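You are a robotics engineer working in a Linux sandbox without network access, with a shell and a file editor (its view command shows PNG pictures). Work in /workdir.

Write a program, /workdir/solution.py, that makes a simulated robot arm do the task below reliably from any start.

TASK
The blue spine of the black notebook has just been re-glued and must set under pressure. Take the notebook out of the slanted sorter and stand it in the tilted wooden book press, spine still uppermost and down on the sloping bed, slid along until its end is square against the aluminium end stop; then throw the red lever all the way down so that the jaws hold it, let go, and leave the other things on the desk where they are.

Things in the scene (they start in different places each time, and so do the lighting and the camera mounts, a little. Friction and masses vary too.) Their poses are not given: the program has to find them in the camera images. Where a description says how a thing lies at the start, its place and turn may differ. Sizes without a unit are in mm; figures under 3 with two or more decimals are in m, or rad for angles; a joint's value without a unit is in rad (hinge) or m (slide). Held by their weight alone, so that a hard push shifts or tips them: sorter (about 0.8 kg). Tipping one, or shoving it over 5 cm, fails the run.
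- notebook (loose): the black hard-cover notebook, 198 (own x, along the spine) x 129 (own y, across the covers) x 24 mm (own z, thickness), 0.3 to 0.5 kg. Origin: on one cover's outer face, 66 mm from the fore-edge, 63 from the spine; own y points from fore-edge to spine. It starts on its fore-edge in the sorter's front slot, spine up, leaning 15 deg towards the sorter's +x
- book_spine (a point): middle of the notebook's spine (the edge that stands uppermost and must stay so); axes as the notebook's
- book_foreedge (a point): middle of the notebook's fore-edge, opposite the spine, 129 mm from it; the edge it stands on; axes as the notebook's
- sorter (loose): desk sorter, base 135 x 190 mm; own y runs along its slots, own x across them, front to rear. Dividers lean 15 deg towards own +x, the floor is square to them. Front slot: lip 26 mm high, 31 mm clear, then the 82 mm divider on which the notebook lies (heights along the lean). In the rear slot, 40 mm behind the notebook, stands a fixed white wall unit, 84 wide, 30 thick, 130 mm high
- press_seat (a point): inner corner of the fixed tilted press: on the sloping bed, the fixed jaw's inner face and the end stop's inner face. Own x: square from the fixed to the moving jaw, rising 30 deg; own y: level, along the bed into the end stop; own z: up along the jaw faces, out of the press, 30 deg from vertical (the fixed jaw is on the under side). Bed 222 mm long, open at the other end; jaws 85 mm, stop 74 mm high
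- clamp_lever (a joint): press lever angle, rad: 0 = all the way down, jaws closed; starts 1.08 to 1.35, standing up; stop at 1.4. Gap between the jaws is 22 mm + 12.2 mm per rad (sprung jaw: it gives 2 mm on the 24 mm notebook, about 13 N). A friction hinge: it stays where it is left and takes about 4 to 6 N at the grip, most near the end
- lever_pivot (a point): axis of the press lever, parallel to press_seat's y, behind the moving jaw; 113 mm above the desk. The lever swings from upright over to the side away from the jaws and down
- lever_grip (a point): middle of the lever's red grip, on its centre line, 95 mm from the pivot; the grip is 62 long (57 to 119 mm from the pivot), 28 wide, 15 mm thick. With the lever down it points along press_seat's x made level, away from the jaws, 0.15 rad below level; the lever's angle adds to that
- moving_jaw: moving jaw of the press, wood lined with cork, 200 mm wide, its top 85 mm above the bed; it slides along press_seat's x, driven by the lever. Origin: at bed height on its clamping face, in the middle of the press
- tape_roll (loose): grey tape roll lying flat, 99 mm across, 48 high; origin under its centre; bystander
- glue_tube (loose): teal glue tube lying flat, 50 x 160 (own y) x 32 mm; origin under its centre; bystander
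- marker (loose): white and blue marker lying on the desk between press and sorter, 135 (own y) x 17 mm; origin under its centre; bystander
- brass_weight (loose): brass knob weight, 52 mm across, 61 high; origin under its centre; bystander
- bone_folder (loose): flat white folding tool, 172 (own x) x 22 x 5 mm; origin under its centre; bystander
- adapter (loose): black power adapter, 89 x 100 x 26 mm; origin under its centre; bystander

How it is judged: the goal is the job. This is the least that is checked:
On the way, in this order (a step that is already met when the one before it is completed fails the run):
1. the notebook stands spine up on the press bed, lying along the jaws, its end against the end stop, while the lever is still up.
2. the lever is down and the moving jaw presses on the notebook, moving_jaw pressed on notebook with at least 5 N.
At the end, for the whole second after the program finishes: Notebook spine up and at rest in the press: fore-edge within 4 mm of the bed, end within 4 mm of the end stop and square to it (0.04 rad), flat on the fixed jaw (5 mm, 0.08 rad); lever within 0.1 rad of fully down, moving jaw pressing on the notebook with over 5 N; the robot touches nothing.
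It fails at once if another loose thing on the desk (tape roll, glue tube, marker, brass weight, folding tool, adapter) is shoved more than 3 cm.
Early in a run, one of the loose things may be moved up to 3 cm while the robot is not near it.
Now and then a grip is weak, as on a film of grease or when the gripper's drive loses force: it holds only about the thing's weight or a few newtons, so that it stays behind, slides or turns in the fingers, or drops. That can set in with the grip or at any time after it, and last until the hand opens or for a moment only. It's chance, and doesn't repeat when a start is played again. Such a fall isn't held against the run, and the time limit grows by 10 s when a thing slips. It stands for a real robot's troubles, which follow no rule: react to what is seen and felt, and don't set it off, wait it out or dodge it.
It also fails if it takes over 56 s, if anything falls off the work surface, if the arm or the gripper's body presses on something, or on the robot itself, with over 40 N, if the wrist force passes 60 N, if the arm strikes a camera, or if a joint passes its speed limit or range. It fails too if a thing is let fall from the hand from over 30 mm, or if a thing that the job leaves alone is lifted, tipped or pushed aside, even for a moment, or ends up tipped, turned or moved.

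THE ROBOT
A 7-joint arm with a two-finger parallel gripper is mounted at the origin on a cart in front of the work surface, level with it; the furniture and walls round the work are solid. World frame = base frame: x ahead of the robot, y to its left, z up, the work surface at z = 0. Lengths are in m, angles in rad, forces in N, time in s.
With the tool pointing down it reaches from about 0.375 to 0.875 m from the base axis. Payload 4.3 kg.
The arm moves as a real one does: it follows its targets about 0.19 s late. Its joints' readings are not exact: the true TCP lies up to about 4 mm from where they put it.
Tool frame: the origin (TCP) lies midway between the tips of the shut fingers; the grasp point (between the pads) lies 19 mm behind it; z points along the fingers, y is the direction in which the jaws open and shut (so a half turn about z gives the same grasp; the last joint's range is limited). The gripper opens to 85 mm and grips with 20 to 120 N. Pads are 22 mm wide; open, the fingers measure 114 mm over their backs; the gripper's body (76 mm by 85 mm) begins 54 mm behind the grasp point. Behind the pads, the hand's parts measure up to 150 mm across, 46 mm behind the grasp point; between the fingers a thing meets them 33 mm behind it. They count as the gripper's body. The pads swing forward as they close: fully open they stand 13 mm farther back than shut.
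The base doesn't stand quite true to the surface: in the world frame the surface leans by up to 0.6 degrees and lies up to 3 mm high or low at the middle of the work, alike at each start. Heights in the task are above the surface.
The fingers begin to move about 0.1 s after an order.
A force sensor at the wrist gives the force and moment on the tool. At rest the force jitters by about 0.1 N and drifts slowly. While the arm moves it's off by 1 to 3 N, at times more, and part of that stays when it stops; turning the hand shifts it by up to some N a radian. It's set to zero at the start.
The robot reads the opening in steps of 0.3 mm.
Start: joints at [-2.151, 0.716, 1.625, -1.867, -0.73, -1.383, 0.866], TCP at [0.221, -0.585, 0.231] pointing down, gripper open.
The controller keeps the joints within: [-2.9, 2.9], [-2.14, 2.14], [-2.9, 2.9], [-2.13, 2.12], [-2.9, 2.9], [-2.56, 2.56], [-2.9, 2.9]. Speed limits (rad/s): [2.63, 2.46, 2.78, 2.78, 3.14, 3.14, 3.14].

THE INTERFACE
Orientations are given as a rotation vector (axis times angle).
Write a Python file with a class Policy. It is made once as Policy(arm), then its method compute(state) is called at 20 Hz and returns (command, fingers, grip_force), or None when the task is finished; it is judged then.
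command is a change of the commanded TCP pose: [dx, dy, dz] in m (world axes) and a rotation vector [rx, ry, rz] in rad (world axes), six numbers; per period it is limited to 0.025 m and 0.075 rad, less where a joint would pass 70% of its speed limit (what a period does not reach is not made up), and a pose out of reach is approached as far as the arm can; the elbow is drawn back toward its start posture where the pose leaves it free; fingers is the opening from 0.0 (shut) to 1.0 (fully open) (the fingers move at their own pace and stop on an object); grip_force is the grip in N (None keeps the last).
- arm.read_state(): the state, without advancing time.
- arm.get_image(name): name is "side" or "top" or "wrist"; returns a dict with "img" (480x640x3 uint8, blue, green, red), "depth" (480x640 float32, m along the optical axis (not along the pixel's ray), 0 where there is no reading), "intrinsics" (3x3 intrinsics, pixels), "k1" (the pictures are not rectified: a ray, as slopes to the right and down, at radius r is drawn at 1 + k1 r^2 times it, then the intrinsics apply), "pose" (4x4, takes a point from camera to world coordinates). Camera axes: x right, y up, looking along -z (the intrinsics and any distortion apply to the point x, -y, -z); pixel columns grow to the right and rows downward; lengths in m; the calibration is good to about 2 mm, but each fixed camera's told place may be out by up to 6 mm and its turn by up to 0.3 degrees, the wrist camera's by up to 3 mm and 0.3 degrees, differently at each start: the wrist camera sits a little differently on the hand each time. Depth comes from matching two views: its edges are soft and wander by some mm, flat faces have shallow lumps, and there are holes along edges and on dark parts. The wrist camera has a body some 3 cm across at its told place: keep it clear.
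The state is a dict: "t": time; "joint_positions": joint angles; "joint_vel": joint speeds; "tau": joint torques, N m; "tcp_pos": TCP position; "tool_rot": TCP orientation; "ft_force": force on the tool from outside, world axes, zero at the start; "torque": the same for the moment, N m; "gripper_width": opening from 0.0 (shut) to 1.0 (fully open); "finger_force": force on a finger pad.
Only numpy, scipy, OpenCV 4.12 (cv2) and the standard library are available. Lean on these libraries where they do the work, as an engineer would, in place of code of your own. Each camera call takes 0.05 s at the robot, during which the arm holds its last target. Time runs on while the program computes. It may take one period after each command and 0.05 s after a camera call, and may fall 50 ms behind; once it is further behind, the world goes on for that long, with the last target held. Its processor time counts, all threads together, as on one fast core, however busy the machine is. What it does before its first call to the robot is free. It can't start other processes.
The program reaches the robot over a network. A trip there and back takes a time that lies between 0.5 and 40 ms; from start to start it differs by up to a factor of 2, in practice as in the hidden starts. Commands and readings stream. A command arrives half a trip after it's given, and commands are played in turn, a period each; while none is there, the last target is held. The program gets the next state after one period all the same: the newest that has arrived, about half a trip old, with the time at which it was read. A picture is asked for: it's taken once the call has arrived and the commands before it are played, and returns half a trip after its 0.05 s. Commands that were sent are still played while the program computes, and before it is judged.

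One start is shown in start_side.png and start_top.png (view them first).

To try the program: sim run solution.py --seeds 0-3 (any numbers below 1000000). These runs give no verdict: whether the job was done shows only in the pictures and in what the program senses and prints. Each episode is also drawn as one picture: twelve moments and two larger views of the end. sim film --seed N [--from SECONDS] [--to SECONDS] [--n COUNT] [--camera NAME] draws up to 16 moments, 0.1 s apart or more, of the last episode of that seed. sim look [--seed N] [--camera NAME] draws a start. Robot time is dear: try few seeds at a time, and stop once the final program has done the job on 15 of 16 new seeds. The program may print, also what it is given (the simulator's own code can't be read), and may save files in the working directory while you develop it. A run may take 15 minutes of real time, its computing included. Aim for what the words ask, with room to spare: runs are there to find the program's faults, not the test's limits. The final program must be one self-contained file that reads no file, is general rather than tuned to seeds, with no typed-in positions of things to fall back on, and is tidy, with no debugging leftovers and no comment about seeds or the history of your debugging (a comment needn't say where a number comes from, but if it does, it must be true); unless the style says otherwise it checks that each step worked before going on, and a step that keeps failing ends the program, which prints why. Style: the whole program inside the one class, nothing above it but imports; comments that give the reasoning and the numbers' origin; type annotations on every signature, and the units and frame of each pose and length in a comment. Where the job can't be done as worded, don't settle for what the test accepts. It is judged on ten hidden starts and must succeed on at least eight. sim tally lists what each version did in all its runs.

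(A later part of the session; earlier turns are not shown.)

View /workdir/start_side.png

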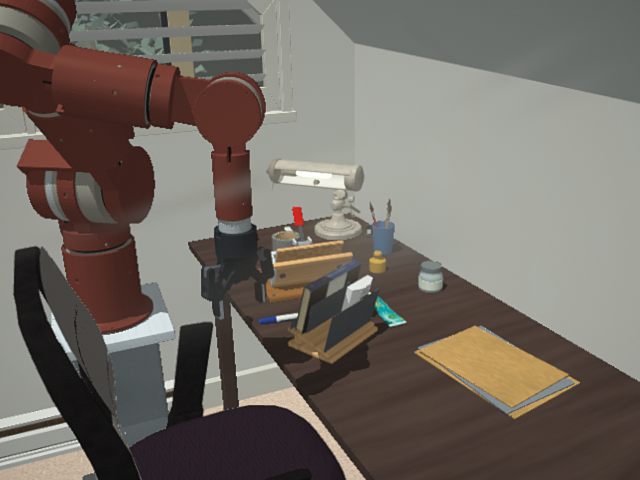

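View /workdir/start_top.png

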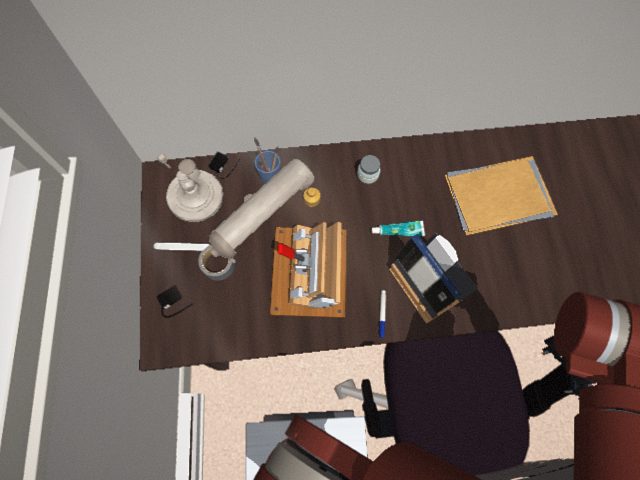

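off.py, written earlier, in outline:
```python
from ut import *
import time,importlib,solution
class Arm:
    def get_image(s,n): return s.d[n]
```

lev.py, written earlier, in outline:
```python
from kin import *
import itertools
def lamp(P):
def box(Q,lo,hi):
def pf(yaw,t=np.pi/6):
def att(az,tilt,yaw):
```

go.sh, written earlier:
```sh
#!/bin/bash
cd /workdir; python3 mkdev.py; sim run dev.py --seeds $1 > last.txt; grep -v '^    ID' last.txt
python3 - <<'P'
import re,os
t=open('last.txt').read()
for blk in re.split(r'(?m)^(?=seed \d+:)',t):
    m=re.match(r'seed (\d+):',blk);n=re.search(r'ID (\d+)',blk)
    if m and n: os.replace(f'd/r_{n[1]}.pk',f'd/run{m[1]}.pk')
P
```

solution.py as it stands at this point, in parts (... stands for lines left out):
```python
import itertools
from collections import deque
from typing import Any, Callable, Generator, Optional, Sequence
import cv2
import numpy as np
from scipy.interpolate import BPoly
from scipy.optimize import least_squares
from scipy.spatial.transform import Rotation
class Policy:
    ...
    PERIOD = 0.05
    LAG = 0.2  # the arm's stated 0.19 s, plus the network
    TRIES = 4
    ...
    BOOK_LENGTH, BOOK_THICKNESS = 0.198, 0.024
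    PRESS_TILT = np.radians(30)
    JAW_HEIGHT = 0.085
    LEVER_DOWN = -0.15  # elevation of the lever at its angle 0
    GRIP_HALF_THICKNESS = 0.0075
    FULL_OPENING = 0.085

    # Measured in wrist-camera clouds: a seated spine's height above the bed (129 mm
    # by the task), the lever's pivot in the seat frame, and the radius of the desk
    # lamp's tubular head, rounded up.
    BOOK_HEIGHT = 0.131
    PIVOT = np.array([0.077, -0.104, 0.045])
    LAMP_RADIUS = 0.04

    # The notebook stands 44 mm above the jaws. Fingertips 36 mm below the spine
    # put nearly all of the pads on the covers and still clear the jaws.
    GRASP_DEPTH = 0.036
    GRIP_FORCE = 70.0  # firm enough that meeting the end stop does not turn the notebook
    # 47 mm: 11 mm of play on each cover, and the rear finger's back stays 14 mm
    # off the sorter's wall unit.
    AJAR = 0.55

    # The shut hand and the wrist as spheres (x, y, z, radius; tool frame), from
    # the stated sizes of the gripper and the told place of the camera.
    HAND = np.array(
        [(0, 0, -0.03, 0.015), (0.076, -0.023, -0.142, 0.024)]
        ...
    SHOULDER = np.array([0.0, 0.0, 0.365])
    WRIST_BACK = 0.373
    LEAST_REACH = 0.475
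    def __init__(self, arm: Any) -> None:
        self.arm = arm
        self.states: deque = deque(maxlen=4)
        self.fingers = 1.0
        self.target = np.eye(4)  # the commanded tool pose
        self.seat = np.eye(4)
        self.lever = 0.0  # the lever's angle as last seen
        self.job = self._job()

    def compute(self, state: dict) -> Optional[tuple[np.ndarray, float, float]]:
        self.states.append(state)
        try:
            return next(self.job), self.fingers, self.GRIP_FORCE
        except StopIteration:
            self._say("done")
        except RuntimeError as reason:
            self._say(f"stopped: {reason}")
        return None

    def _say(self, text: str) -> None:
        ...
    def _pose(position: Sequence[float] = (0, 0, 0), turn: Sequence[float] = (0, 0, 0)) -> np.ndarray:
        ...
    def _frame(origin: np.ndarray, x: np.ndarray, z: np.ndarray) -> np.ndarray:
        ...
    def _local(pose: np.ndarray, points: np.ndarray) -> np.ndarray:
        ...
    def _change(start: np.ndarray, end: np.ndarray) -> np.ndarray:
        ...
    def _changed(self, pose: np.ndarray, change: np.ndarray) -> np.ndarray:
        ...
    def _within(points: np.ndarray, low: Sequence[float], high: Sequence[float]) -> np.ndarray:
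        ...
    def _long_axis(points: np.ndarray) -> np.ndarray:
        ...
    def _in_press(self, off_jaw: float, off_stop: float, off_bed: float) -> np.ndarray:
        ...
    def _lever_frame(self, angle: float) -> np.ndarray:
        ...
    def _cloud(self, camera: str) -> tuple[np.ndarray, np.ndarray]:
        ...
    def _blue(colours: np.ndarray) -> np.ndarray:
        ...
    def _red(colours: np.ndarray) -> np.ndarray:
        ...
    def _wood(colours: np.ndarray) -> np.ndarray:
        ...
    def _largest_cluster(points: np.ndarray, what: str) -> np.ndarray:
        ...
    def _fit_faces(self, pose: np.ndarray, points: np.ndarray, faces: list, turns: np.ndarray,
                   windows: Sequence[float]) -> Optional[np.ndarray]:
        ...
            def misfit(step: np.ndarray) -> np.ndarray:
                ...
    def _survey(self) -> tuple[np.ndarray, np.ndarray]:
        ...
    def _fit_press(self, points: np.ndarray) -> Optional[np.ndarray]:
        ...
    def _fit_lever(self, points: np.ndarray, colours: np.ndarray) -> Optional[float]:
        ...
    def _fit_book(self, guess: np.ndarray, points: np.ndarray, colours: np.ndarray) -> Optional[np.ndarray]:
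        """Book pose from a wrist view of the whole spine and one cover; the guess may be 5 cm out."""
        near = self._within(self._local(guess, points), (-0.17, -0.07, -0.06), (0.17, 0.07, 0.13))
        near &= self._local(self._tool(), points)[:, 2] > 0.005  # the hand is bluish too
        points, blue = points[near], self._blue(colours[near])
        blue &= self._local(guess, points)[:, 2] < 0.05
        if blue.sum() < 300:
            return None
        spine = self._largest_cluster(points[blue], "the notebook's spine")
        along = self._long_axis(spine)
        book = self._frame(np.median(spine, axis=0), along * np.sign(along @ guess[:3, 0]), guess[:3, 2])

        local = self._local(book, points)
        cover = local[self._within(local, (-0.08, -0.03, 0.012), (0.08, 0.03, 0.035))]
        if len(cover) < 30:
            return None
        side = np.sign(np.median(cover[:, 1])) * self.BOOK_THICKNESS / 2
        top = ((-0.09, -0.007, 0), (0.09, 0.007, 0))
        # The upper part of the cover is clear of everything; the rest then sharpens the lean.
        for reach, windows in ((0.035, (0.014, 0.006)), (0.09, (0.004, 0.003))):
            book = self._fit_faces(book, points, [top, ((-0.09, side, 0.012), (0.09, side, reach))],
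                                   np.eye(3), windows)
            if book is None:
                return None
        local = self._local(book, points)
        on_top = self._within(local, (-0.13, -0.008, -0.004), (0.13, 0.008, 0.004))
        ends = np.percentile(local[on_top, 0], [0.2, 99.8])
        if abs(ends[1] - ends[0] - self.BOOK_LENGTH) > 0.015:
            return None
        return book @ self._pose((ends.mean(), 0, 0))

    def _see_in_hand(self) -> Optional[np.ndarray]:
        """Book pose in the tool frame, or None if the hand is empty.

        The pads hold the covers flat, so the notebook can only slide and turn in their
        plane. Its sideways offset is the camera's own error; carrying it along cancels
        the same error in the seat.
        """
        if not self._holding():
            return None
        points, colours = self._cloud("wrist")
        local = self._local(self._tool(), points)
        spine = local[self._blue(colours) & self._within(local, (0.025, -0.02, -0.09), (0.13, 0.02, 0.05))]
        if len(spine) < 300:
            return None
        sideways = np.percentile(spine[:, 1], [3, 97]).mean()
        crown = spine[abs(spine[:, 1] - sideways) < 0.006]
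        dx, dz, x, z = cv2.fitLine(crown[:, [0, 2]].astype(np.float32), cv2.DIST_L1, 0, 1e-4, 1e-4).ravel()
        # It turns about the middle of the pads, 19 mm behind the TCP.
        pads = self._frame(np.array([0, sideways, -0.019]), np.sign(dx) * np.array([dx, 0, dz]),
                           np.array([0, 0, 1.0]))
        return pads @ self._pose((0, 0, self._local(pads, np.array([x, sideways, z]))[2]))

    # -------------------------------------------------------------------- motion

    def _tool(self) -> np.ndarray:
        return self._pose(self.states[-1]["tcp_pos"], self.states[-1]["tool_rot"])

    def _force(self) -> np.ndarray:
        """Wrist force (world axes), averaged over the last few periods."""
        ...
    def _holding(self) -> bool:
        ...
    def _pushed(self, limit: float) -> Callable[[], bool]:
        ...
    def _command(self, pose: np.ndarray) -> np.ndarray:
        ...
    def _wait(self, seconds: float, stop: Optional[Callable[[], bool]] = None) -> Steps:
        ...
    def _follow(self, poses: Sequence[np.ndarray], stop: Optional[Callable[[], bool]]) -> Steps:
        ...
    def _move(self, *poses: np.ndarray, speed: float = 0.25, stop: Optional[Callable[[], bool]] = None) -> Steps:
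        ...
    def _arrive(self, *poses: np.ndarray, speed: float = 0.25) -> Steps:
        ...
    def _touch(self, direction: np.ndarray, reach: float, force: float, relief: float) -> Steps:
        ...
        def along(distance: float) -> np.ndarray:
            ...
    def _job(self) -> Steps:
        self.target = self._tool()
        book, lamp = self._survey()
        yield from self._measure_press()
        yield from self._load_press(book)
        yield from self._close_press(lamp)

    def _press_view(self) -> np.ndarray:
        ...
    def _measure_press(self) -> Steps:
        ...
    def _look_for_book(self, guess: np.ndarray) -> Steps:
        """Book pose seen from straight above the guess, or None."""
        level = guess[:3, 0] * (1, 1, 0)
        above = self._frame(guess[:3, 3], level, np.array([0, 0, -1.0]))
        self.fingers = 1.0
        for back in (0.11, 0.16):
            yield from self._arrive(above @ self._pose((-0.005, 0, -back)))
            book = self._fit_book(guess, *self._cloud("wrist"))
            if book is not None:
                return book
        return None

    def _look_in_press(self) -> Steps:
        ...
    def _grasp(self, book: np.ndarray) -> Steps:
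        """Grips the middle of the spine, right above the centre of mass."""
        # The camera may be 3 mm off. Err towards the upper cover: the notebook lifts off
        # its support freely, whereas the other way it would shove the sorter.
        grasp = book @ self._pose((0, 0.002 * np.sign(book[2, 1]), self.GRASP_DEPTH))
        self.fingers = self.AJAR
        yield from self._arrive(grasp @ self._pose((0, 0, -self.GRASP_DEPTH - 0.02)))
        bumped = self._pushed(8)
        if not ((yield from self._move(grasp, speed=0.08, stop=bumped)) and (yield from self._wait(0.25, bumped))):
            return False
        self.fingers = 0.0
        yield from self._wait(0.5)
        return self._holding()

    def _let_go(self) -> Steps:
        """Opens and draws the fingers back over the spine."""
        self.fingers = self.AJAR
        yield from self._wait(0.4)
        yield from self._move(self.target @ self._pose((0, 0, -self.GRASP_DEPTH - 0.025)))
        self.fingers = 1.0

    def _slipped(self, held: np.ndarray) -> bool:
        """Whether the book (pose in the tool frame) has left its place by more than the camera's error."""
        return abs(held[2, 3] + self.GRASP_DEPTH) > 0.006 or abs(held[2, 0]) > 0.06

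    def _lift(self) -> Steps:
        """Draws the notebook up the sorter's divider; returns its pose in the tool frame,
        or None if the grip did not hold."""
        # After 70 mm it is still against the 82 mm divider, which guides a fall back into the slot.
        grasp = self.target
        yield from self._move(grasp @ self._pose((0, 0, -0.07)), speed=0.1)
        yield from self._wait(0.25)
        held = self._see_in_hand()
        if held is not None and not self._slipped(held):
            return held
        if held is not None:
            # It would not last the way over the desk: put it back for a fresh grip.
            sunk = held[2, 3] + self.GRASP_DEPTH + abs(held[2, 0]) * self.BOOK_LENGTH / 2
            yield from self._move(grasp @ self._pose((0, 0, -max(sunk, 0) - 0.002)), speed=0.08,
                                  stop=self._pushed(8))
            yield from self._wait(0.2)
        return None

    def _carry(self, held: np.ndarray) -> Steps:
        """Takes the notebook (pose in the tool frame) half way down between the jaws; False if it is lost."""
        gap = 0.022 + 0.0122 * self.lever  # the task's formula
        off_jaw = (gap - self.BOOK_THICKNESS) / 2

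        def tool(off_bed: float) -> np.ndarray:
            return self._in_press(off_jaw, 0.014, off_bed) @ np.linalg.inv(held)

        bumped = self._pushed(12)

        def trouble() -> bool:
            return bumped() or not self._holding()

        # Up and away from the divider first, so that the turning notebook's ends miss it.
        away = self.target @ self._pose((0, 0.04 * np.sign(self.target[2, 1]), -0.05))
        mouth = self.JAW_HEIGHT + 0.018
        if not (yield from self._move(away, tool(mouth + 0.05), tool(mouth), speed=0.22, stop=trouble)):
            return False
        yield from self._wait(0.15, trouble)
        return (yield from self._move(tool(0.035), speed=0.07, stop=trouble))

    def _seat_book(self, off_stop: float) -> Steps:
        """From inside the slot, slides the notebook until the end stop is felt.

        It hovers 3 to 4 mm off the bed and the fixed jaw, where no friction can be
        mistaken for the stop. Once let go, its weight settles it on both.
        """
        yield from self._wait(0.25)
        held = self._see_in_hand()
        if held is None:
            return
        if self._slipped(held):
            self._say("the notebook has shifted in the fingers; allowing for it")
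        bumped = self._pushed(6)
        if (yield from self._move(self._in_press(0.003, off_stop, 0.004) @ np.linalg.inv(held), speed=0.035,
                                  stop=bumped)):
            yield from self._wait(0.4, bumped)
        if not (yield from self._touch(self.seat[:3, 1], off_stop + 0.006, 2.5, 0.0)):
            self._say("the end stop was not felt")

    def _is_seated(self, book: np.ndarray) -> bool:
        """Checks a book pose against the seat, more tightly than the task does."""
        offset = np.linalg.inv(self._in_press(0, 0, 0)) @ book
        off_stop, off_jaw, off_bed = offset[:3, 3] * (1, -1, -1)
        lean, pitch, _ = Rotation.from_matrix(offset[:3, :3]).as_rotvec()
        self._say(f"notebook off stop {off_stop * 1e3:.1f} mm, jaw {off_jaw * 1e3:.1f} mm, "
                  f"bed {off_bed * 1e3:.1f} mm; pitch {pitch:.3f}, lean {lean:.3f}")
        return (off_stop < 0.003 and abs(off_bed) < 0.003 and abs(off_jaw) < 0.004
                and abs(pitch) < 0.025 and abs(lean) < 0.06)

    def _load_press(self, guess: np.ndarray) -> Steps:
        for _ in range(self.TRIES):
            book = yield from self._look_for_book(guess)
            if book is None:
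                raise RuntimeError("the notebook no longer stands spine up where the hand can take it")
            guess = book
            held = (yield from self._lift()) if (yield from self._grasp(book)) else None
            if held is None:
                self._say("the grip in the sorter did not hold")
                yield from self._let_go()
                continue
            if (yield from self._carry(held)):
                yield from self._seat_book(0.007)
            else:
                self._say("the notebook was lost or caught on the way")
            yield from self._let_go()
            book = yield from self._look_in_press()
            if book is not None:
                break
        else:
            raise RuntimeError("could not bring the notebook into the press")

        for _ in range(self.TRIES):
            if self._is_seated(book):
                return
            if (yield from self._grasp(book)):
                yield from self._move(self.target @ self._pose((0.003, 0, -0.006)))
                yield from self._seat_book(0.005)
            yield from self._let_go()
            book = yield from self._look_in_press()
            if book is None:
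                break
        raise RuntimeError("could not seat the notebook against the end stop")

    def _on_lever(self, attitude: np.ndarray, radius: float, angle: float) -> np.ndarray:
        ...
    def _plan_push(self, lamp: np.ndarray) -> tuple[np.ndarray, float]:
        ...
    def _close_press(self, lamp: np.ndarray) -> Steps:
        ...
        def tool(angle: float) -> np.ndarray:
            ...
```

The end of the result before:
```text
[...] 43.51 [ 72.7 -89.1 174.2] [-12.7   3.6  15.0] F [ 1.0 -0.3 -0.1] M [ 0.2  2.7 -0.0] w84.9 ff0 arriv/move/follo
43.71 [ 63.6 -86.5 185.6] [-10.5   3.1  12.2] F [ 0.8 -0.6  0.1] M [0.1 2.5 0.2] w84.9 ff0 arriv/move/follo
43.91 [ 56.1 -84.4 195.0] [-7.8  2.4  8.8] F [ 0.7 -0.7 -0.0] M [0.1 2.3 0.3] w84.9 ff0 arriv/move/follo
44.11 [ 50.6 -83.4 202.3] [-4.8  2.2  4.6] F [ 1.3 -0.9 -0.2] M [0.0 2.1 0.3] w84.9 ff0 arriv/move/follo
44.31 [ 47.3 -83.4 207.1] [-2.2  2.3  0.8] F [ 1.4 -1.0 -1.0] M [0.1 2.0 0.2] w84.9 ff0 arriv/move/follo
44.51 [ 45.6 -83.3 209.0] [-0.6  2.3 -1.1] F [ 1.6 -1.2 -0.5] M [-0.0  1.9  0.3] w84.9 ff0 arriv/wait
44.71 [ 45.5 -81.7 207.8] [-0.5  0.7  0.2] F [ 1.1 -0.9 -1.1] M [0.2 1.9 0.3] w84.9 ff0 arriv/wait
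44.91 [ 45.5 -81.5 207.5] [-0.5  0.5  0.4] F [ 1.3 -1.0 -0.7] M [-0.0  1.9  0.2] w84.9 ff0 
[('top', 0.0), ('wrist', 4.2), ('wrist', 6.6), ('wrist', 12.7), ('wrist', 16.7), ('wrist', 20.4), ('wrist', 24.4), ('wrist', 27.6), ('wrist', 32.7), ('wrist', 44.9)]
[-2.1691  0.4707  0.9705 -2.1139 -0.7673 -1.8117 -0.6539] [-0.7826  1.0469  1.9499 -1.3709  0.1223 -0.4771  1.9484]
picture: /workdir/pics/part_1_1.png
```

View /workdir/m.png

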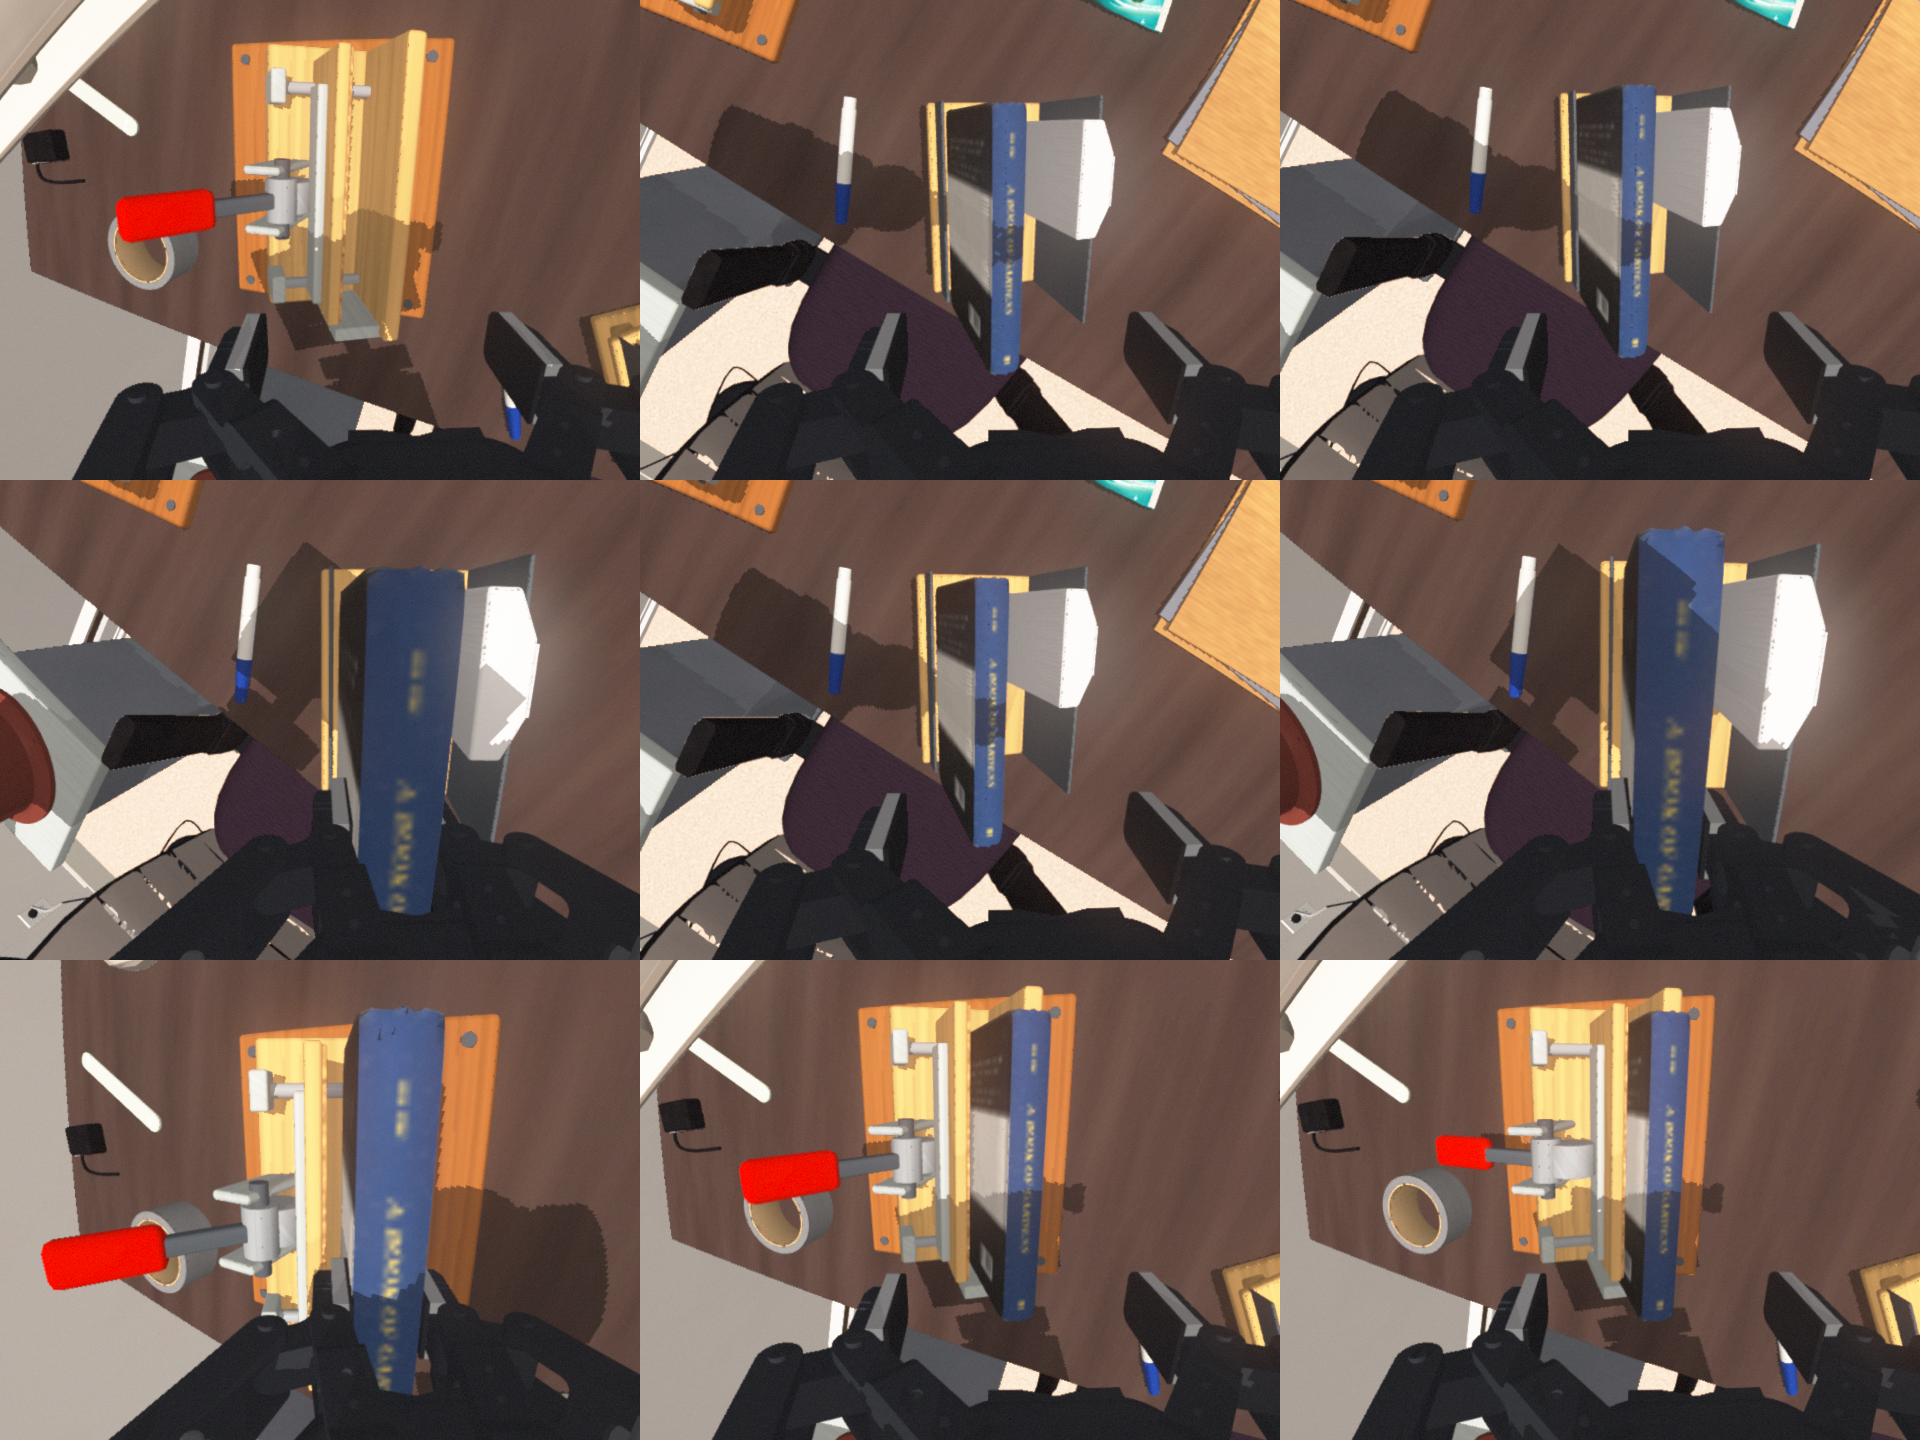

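```bash
cd /workdir; cat > gap.py <<'E'
from off import *
import sys
for n in sys.argv[1:]:
  log,ims,seat=pickle.load(open(f'd/run{n}.pk','rb'))
  last=[l for l in log if '_seat_book' in l[3]][-1][0];Tc=solution.Policy._pose(last['tcp_pos'],last['tool_rot'])
  for nm,im,st,_ in ims[1:]:
    W=cloud(im);T=solution.Policy._pose(st['tcp_pos'],st['tool_rot']);Q=(W-seat[:3,3])@seat[:3,:3];C=im['img'].astype(float)
    blue=solution.Policy._blue(C.reshape(-1,3)).reshape(480,640)
    m=blue&(abs(Q[...,0]-.014)<.012)&(Q[...,2]>.12)&(Q[...,2]<.175)&(Q[...,1]<-.02)&(Q[...,1]>-.2)&(((W-T[:3,3])@T[:3,:3])[...,0]>-.1)
    if m.sum()<1000: continue
    z=np.median(Q[m][:,2]);x=np.median(Q[m][:,0])
    ys=np.arange(-.23,.02,.0002);prof=[]
    for dx in (-.005,-.002,0,.002,.005):
        uv=proj(im,np.c_[np.full(len(ys),x+dx),ys,np.full(len(ys),z)]@seat[:3,:3].T+seat[:3,3]).astype(np.float32)
        c=cv2.remap(im['img'].astype(np.float32),uv[:,:1],uv[:,1:],1)[:,0];prof.append(np.log((c[:,0]+5)/(c[:,2]+5)))
    p=np.mean(prof,0);k=np.where(p>0.1)[0];far,near=ys[k[0]],ys[k[-1]]
    held=st['gripper_width']<.4
    if held:
        pt=Tc@np.linalg.inv(T)@seat@[x,far,z,1];print(n,round(st['t'],1),'held far end at contact',(np.linalg.inv(seat)@pt)[:3]*1e3)
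    else: print(n,round(st['t'],1),'far %.1f near %.1f z %.1f'%(far*1e3,near*1e3,z*1e3))
E
python3 gap.py 1 3; sim film --seed 1 --from 15.3 --to 16.4 --n 12 --camera wrist
```

View /workdir/pics/part_1_1.png

View /workdir/pics/part_2_1.png

```text
1 27.6 held far end at contact [  13.4965 -196.4972  134.5024]
1 32.7 far -196.8 near -2.0 z 130.0
1 44.9 far -196.8 near -2.0 z 130.0
3 13.0 held far end at contact [  13.5217 -197.033   134.6941]
3 18.4 far -197.2 near -2.2 z 130.2
picture: /workdir/pics/part_2_1.png
```

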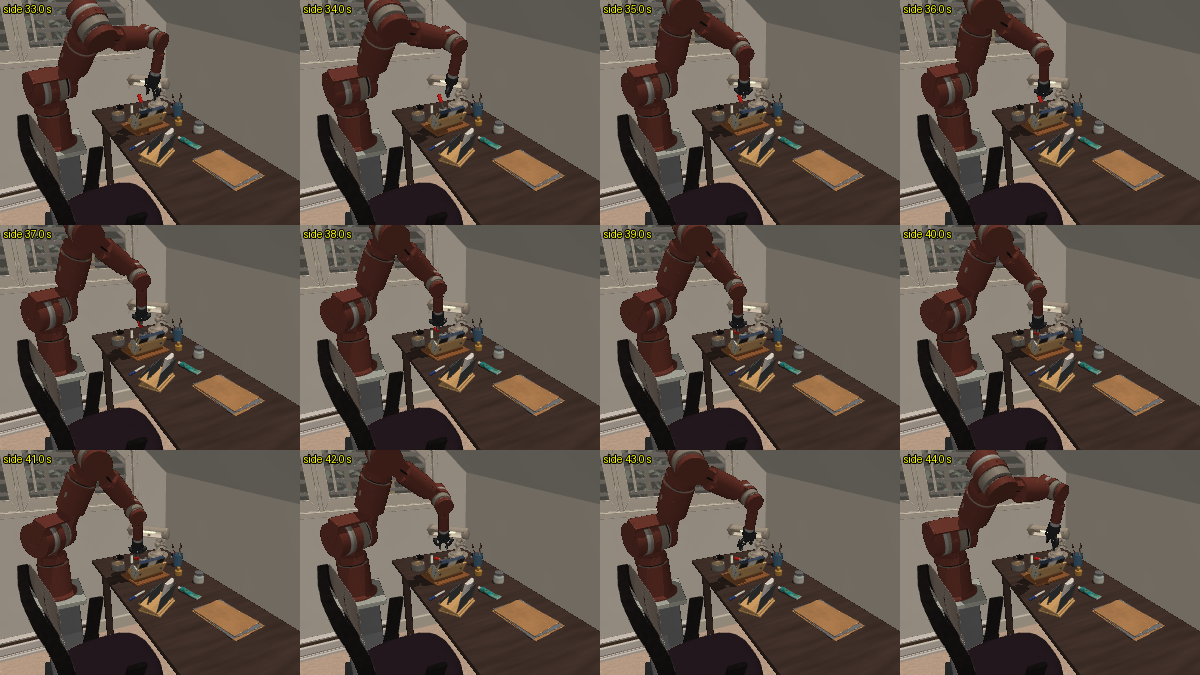

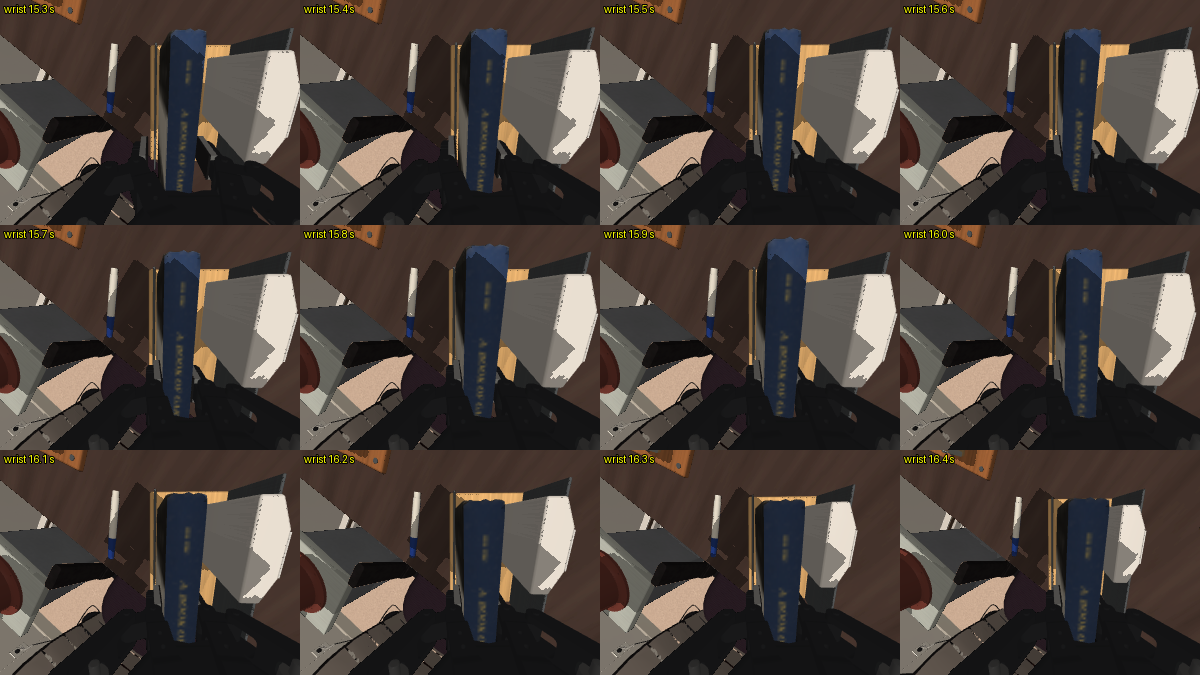

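```bash
cd /workdir; python3 - <<'E'
s=open('solution.py').read()
def rep(a,b,n=1):
    global s
    assert s.count(a)>=1,a
    s=s.replace(a,b)
rep('''    GRIP_FORCE = 70.0  # firm enough that meeting the end stop does not turn the notebook
''','''    # Ample for a 5 N notebook, and leaves a reserve for when the grip gives.
    GRIP_FORCE, FULL_FORCE = 45.0, 120.0
''')
rep('''        self.fingers = 1.0
        self.target = np.eye(4)''','''        self.fingers = 1.0
        self.gripping = False
        self.weak = False  # the present grip was felt to give
        self.target = np.eye(4)''')
rep('''        try:
            return next(self.job), self.fingers, self.GRIP_FORCE
''','''        if self.gripping and not self.weak and state["finger_force"] < 0.7 * self.GRIP_FORCE:
            self.weak = True
            self._say("the grip is giving; squeezing harder")
        try:
            return next(self.job), self.fingers, self.FULL_FORCE if self.weak else self.GRIP_FORCE
''')
rep('''        yield from self._wait(0.5)
        return self._holding()
''','''        yield from self._wait(0.5)
        self.gripping = self._holding()
        return self.gripping
''')
rep('''        self.fingers = self.AJAR
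        yield from self._wait(0.4)
''','''        self.fingers, self.gripping, self.weak = self.AJAR, False, False
        yield from self._wait(0.4)
''')
a=s.index("        # It turns about the middle");b=s.index("    # -------------------------------------------------------------------- motion")
s=s[:a]+'''        book = self._frame(np.array([x, sideways, z]), np.sign(dx) * np.array([dx, 0, dz]), np.array([0, 0, 1.0]))
        # Only the end away from the stop is in view. Should the picture cut it off, the other
        # end is taken to be nearer the stop than it is, which is the safe side.
        end = np.percentile(self._local(book, crown)[:, 0], 99.8)
        return book @ self._pose((end + self.END_UNSEEN - self.BOOK_LENGTH / 2, 0, 0))

'''+s[b:]
rep('''    LAMP_RADIUS = 0.04
''','''    LAMP_RADIUS = 0.04
    # The spine's rounded ends and the trimmed depth edges hide about this much of it.
    END_UNSEEN = 0.003
''')
rep("spine = local[self._blue(colours) & self._within(local, (0.025, -0.02, -0.09), (0.13, 0.02, 0.05))]","spine = local[self._blue(colours) & self._within(local, (0.025, -0.02, -0.1), (0.14, 0.02, 0.035))]")
rep('''(-0.17, -0.07, -0.06), (0.17, 0.07, 0.13))
        near &= self._local(self._tool(), points)[:, 2] > 0.005  # the hand is bluish too
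''','''(-0.17, -0.07, -0.09), (0.17, 0.07, 0.13))
        near &= self._local(self._tool(), points)[:, 2] > 0.005  # the hand is bluish too
        near &= ~self._wood(colours)  # a closed jaw would pass for the cover
''')
rep('''        return abs(held[2, 3] + self.GRASP_DEPTH) > 0.006 or abs(held[2, 0]) > 0.06
''','''        return np.hypot(held[0, 3], held[2, 3] + self.GRASP_DEPTH) > 0.007 or abs(held[2, 0]) > 0.06
''')
rep("if held is not None and not self._slipped(held):","if held is not None and not self._slipped(held) and not self.weak:")
rep('''            yield from self._move(grasp @ self._pose((0, 0, -max(sunk, 0) - 0.002)), speed=0.08,
                                  stop=self._pushed(8))
''','''            yield from self._move(grasp @ self._pose((0, 0, -max(sunk + 0.003, -0.008))), speed=0.06,
                                  stop=self._pushed(8))
''')
a=s.index("    def _carry(");b=s.index("    def _seat_book(")
s=s[:a]+'''    def _holding_at(self, held: np.ndarray, off_jaw: float, off_stop: float, off_bed: float) -> np.ndarray:
        """Tool pose that gives the held book (pose in the tool frame) these gaps in the press."""
        tool = self._in_press(off_jaw, off_stop, off_bed) @ np.linalg.inv(held)
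        # If the notebook has ridden up into the hand, the fingertips must still clear the jaws.
        short = self.JAW_HEIGHT + 0.008 - self._local(self.seat, tool[:3, 3])[2]
        return self._changed(tool, np.r_[max(short, 0) * self.seat[:3, 2], 0, 0, 0])

    def _carry(self, held: np.ndarray) -> Steps:
        """Takes the notebook (pose in the tool frame) half way down between the jaws; False if it is lost."""
        gap = 0.022 + 0.0122 * self.lever  # the task's formula
        middle = (gap - self.BOOK_THICKNESS) / 2
        mouth = self.JAW_HEIGHT + 0.018

        def tool(off_bed: float) -> np.ndarray:
            return self._holding_at(held, middle, 0.014, off_bed)

        def trouble(limit: float) -> Callable[[], bool]:
            bumped = self._pushed(limit)
            return lambda: bumped() or not self._holding()

        # Up and away from the divider first, so that the turning notebook's ends miss it.
        away = self.target @ self._pose((0, 0.04 * np.sign(self.target[2, 1]), -0.05))
        free = yield from self._move(away, tool(mouth + 0.05), tool(mouth), speed=0.22, stop=trouble(20))
        for _ in range(self.TRIES):
            if free:
                yield from self._wait(0.15)
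                if (yield from self._move(tool(0.035), speed=0.07, stop=trouble(8))):
                    return True
            if not self._holding():
                return False
            self._say("the notebook caught on the way in; looking at it again")
            yield from self._move(self._changed(self.target, np.r_[0.025 * self.seat[:3, 2], 0, 0, 0]), stop=lambda: False)
            yield from self._wait(0.25)
            held = self._see_in_hand()
            if held is None:
                return False
            free = yield from self._move(tool(mouth), speed=0.1, stop=trouble(20))
        raise RuntimeError("the notebook will not go between the jaws")

'''+s[b:]
rep('''self._move(self._in_press(0.003, off_stop, 0.004) @ np.linalg.inv(held), speed=0.035,
                                  stop=bumped)):''','''self._move(self._holding_at(held, 0.003, off_stop, 0.004), speed=0.035, stop=bumped)):''')
rep("off_stop + 0.006, 2.5","off_stop + 0.008, 2.5")
rep('''        off_stop, off_jaw, off_bed = offset[:3, 3] * (1, -1, -1)
''','''        # A notebook that was felt to touch the stop is seen 2 mm off it.
        off_stop, off_jaw, off_bed = offset[:3, 3] * (1, -1, -1) - (0.002, 0, 0)
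''')
rep("return (off_stop < 0.003 and","return (off_stop < 0.002 and")
rep('"the notebook was lost or caught on the way"','"the notebook fell from the hand"')
rep('''            self.fingers = 1.0
            yield from self._arrive(self._press_view())
            points''','''            yield from self._move(self._press_view())
            self.fingers = 1.0  # only now, clear of the lamp
            yield from self._wait(0.6)
            points''')
open('solution.py','w').write(s)
E
cat > clr.py <<'E'
from lev import *
import sys
for n in sys.argv[1:]:
    log,ims,seat=pickle.load(open(f'd/run{n}.pk','rb'));best={}
    for st,T,f,nm in log:
        R=Ro.from_rotvec(st['tool_rot']).as_matrix();s=S.copy();w=st['gripper_width'];s[2:10,1]+=np.sign(s[2:10,1])*w*np.array([.036,.022,.01,0]*2)
        s=np.vstack([s,[(0,k*(w*.0425+.007),z,.012) for k in(1,-1) for z in(-.012,-.03)]])
        P=st['tcp_pos']+s[:,:3]@R.T;d=lamp(P)-s[:,3]+.004;k=nm[1] if len(nm)>1 else '';k=k+('/'+nm[2] if k=='_load_press' else '')
        if .2<w<.3 and '_load_press' in nm:
            B=st['tcp_pos']+np.array([(x,y,-.036) for x in np.linspace(-.1,.1,6) for y in(-.012,.012)])@R.T;d=np.r_[d,lamp(B)+.004]
        if d.min()<best.get(k,(1,))[0]:best[k]=(round(d.min(),3),int(d.argmin()),round(st['t'],1))
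    q=np.array([l[0]['joint_positions'] for l in log]);F=np.array([np.linalg.norm(l[0]['ft_force']) for l in log])
    print(n,'q4 %.3f q7 %.2f Fmax %.0f@%.1f'%(q[:,3].min(),q[:,6].max(),F.max(),log[F.argmax()][0]['t']),{k.split('/')[-1]:(float(v[0]),v[1],float(v[2])) for k,v in best.items() if v[0]<.04})
E
./go.sh 7;./go.sh 0; ./go.sh 15-16; python3 clr.py 7 0 15 16 1
```

```text
seed 7: ran (30.79 s, 0.58 s of it while the program computed)
  peaks (forces smoothed over 0.04 s; joint_speed as a share of its limit): {'wrist_N': 30.03, 'joint_speed': 0.48}
  printed:
      3.4 s  press seat at [ 0.449 -0.001  0.033], lever at 1.14
       held [  3.8  -1.7 -36.5] 0.004
       held [  3.8  -1.6 -36.5] 0.004
     18.5 s  notebook off stop -0.7 mm, jaw 0.2 mm, bed 0.5 mm; pitch -0.005, lean -0.001
     18.5 s  lever push planned with 20 mm of room [ 170.   35. -180.] 0.078
     29.3 s  lever at 0.005
     29.3 s  notebook off stop -0.9 mm, jaw 0.1 mm, bed 0.5 mm; pitch -0.006, lean 0.001
     29.3 s  done
seed 7 drawn, picture: /workdir/pics/film_26_7.png
1 run
seed 0: ran (29.85 s, 0.29 s of it while the program computed)
  peaks (forces smoothed over 0.04 s; joint_speed as a share of its limit): {'wrist_N': 30.52, 'joint_speed': 0.49}
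  printed:
      3.0 s  press seat at [ 0.485 -0.051  0.033], lever at 1.31
       held [  3.7   0.4 -36. ] 0.004
       held [  3.4   0.6 -36.1] 0.006
     17.8 s  notebook off stop 0.2 mm, jaw -0.3 mm, bed 0.5 mm; pitch -0.002, lean 0.000
     17.8 s  lever push planned with 27 mm of room [ 170.   30. -180.] 0.078
     28.5 s  lever at 0.010
     28.5 s  notebook off stop 0.2 mm, jaw -0.6 mm, bed 0.5 mm; pitch -0.002, lean 0.011
     28.5 s  done
seed 0 drawn, picture: /workdir/pics/film_27_0.png
1 run
seed 15: ran (31.27 s, 0.19 s of it while the program computed)
  peaks (forces smoothed over 0.04 s; joint_speed as a share of its limit): {'wrist_N': 30.51, 'joint_speed': 0.55}
  printed:
      4.1 s  press seat at [0.441 0.004 0.035], lever at 1.23
       held [  1.5  -3.3 -37.9] 0.006
       held [  1.7  -3.2 -38. ] 0.006
     18.7 s  notebook off stop 1.3 mm, jaw -0.2 mm, bed 0.4 mm; pitch -0.009, lean -0.001
     18.7 s  lever push planned with 19 mm of room [ 180.   35. -180.] 0.078
     29.9 s  lever at 0.005
     29.9 s  notebook off stop 1.7 mm, jaw 0.1 mm, bed 0.4 mm; pitch -0.012, lean -0.006
     29.9 s  done
seed 16: ran (29.5 s, 0.15 s of it while the program computed)
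  peaks (forces smoothed over 0.04 s; joint_speed as a share of its limit): {'wrist_N': 28.98, 'joint_speed': 0.48}
  printed:
      3.0 s  press seat at [ 0.497 -0.104  0.034], lever at 1.12
       held [  3.8  -1.3 -36.3] 0.003
       held [  4.   -1.6 -36.4] 0.003
     17.3 s  notebook off stop 0.1 mm, jaw 0.3 mm, bed 0.6 mm; pitch -0.003, lean -0.009
     17.3 s  lever push planned with 30 mm of room [ 170.   25. -180.] 0.078
     28.1 s  lever at -0.000
     28.1 s  notebook off stop -0.2 mm, jaw 0.3 mm, bed 0.7 mm; pitch -0.003, lean -0.007
     28.1 s  done
seed 15 drawn, picture: /workdir/pics/film_29_15.png
seed 16 drawn, picture: /workdir/pics/film_29_16.png
2 run
7 q4 -2.119 q7 1.52 Fmax 32@25.4 {'_close_press': (0.024, 8, 22.6)}
0 q4 -2.048 q7 1.87 Fmax 32@24.5 {'_close_press': (0.027, 10, 22.2)}
15 q4 -2.120 q7 1.62 Fmax 32@25.9 {'_close_press': (0.025, 10, 23.1)}
16 q4 -2.029 q7 2.05 Fmax 29@24.2 {'_close_press': (0.034, 8, 21.4)}
1 q4 -2.114 q7 1.95 Fmax 30@40.5 {'_let_go': (0.039, 22, 31.0), '_seat_book': (0.033, 22, 27.8), '_close_press': (0.023, 6, 43.0)}
```

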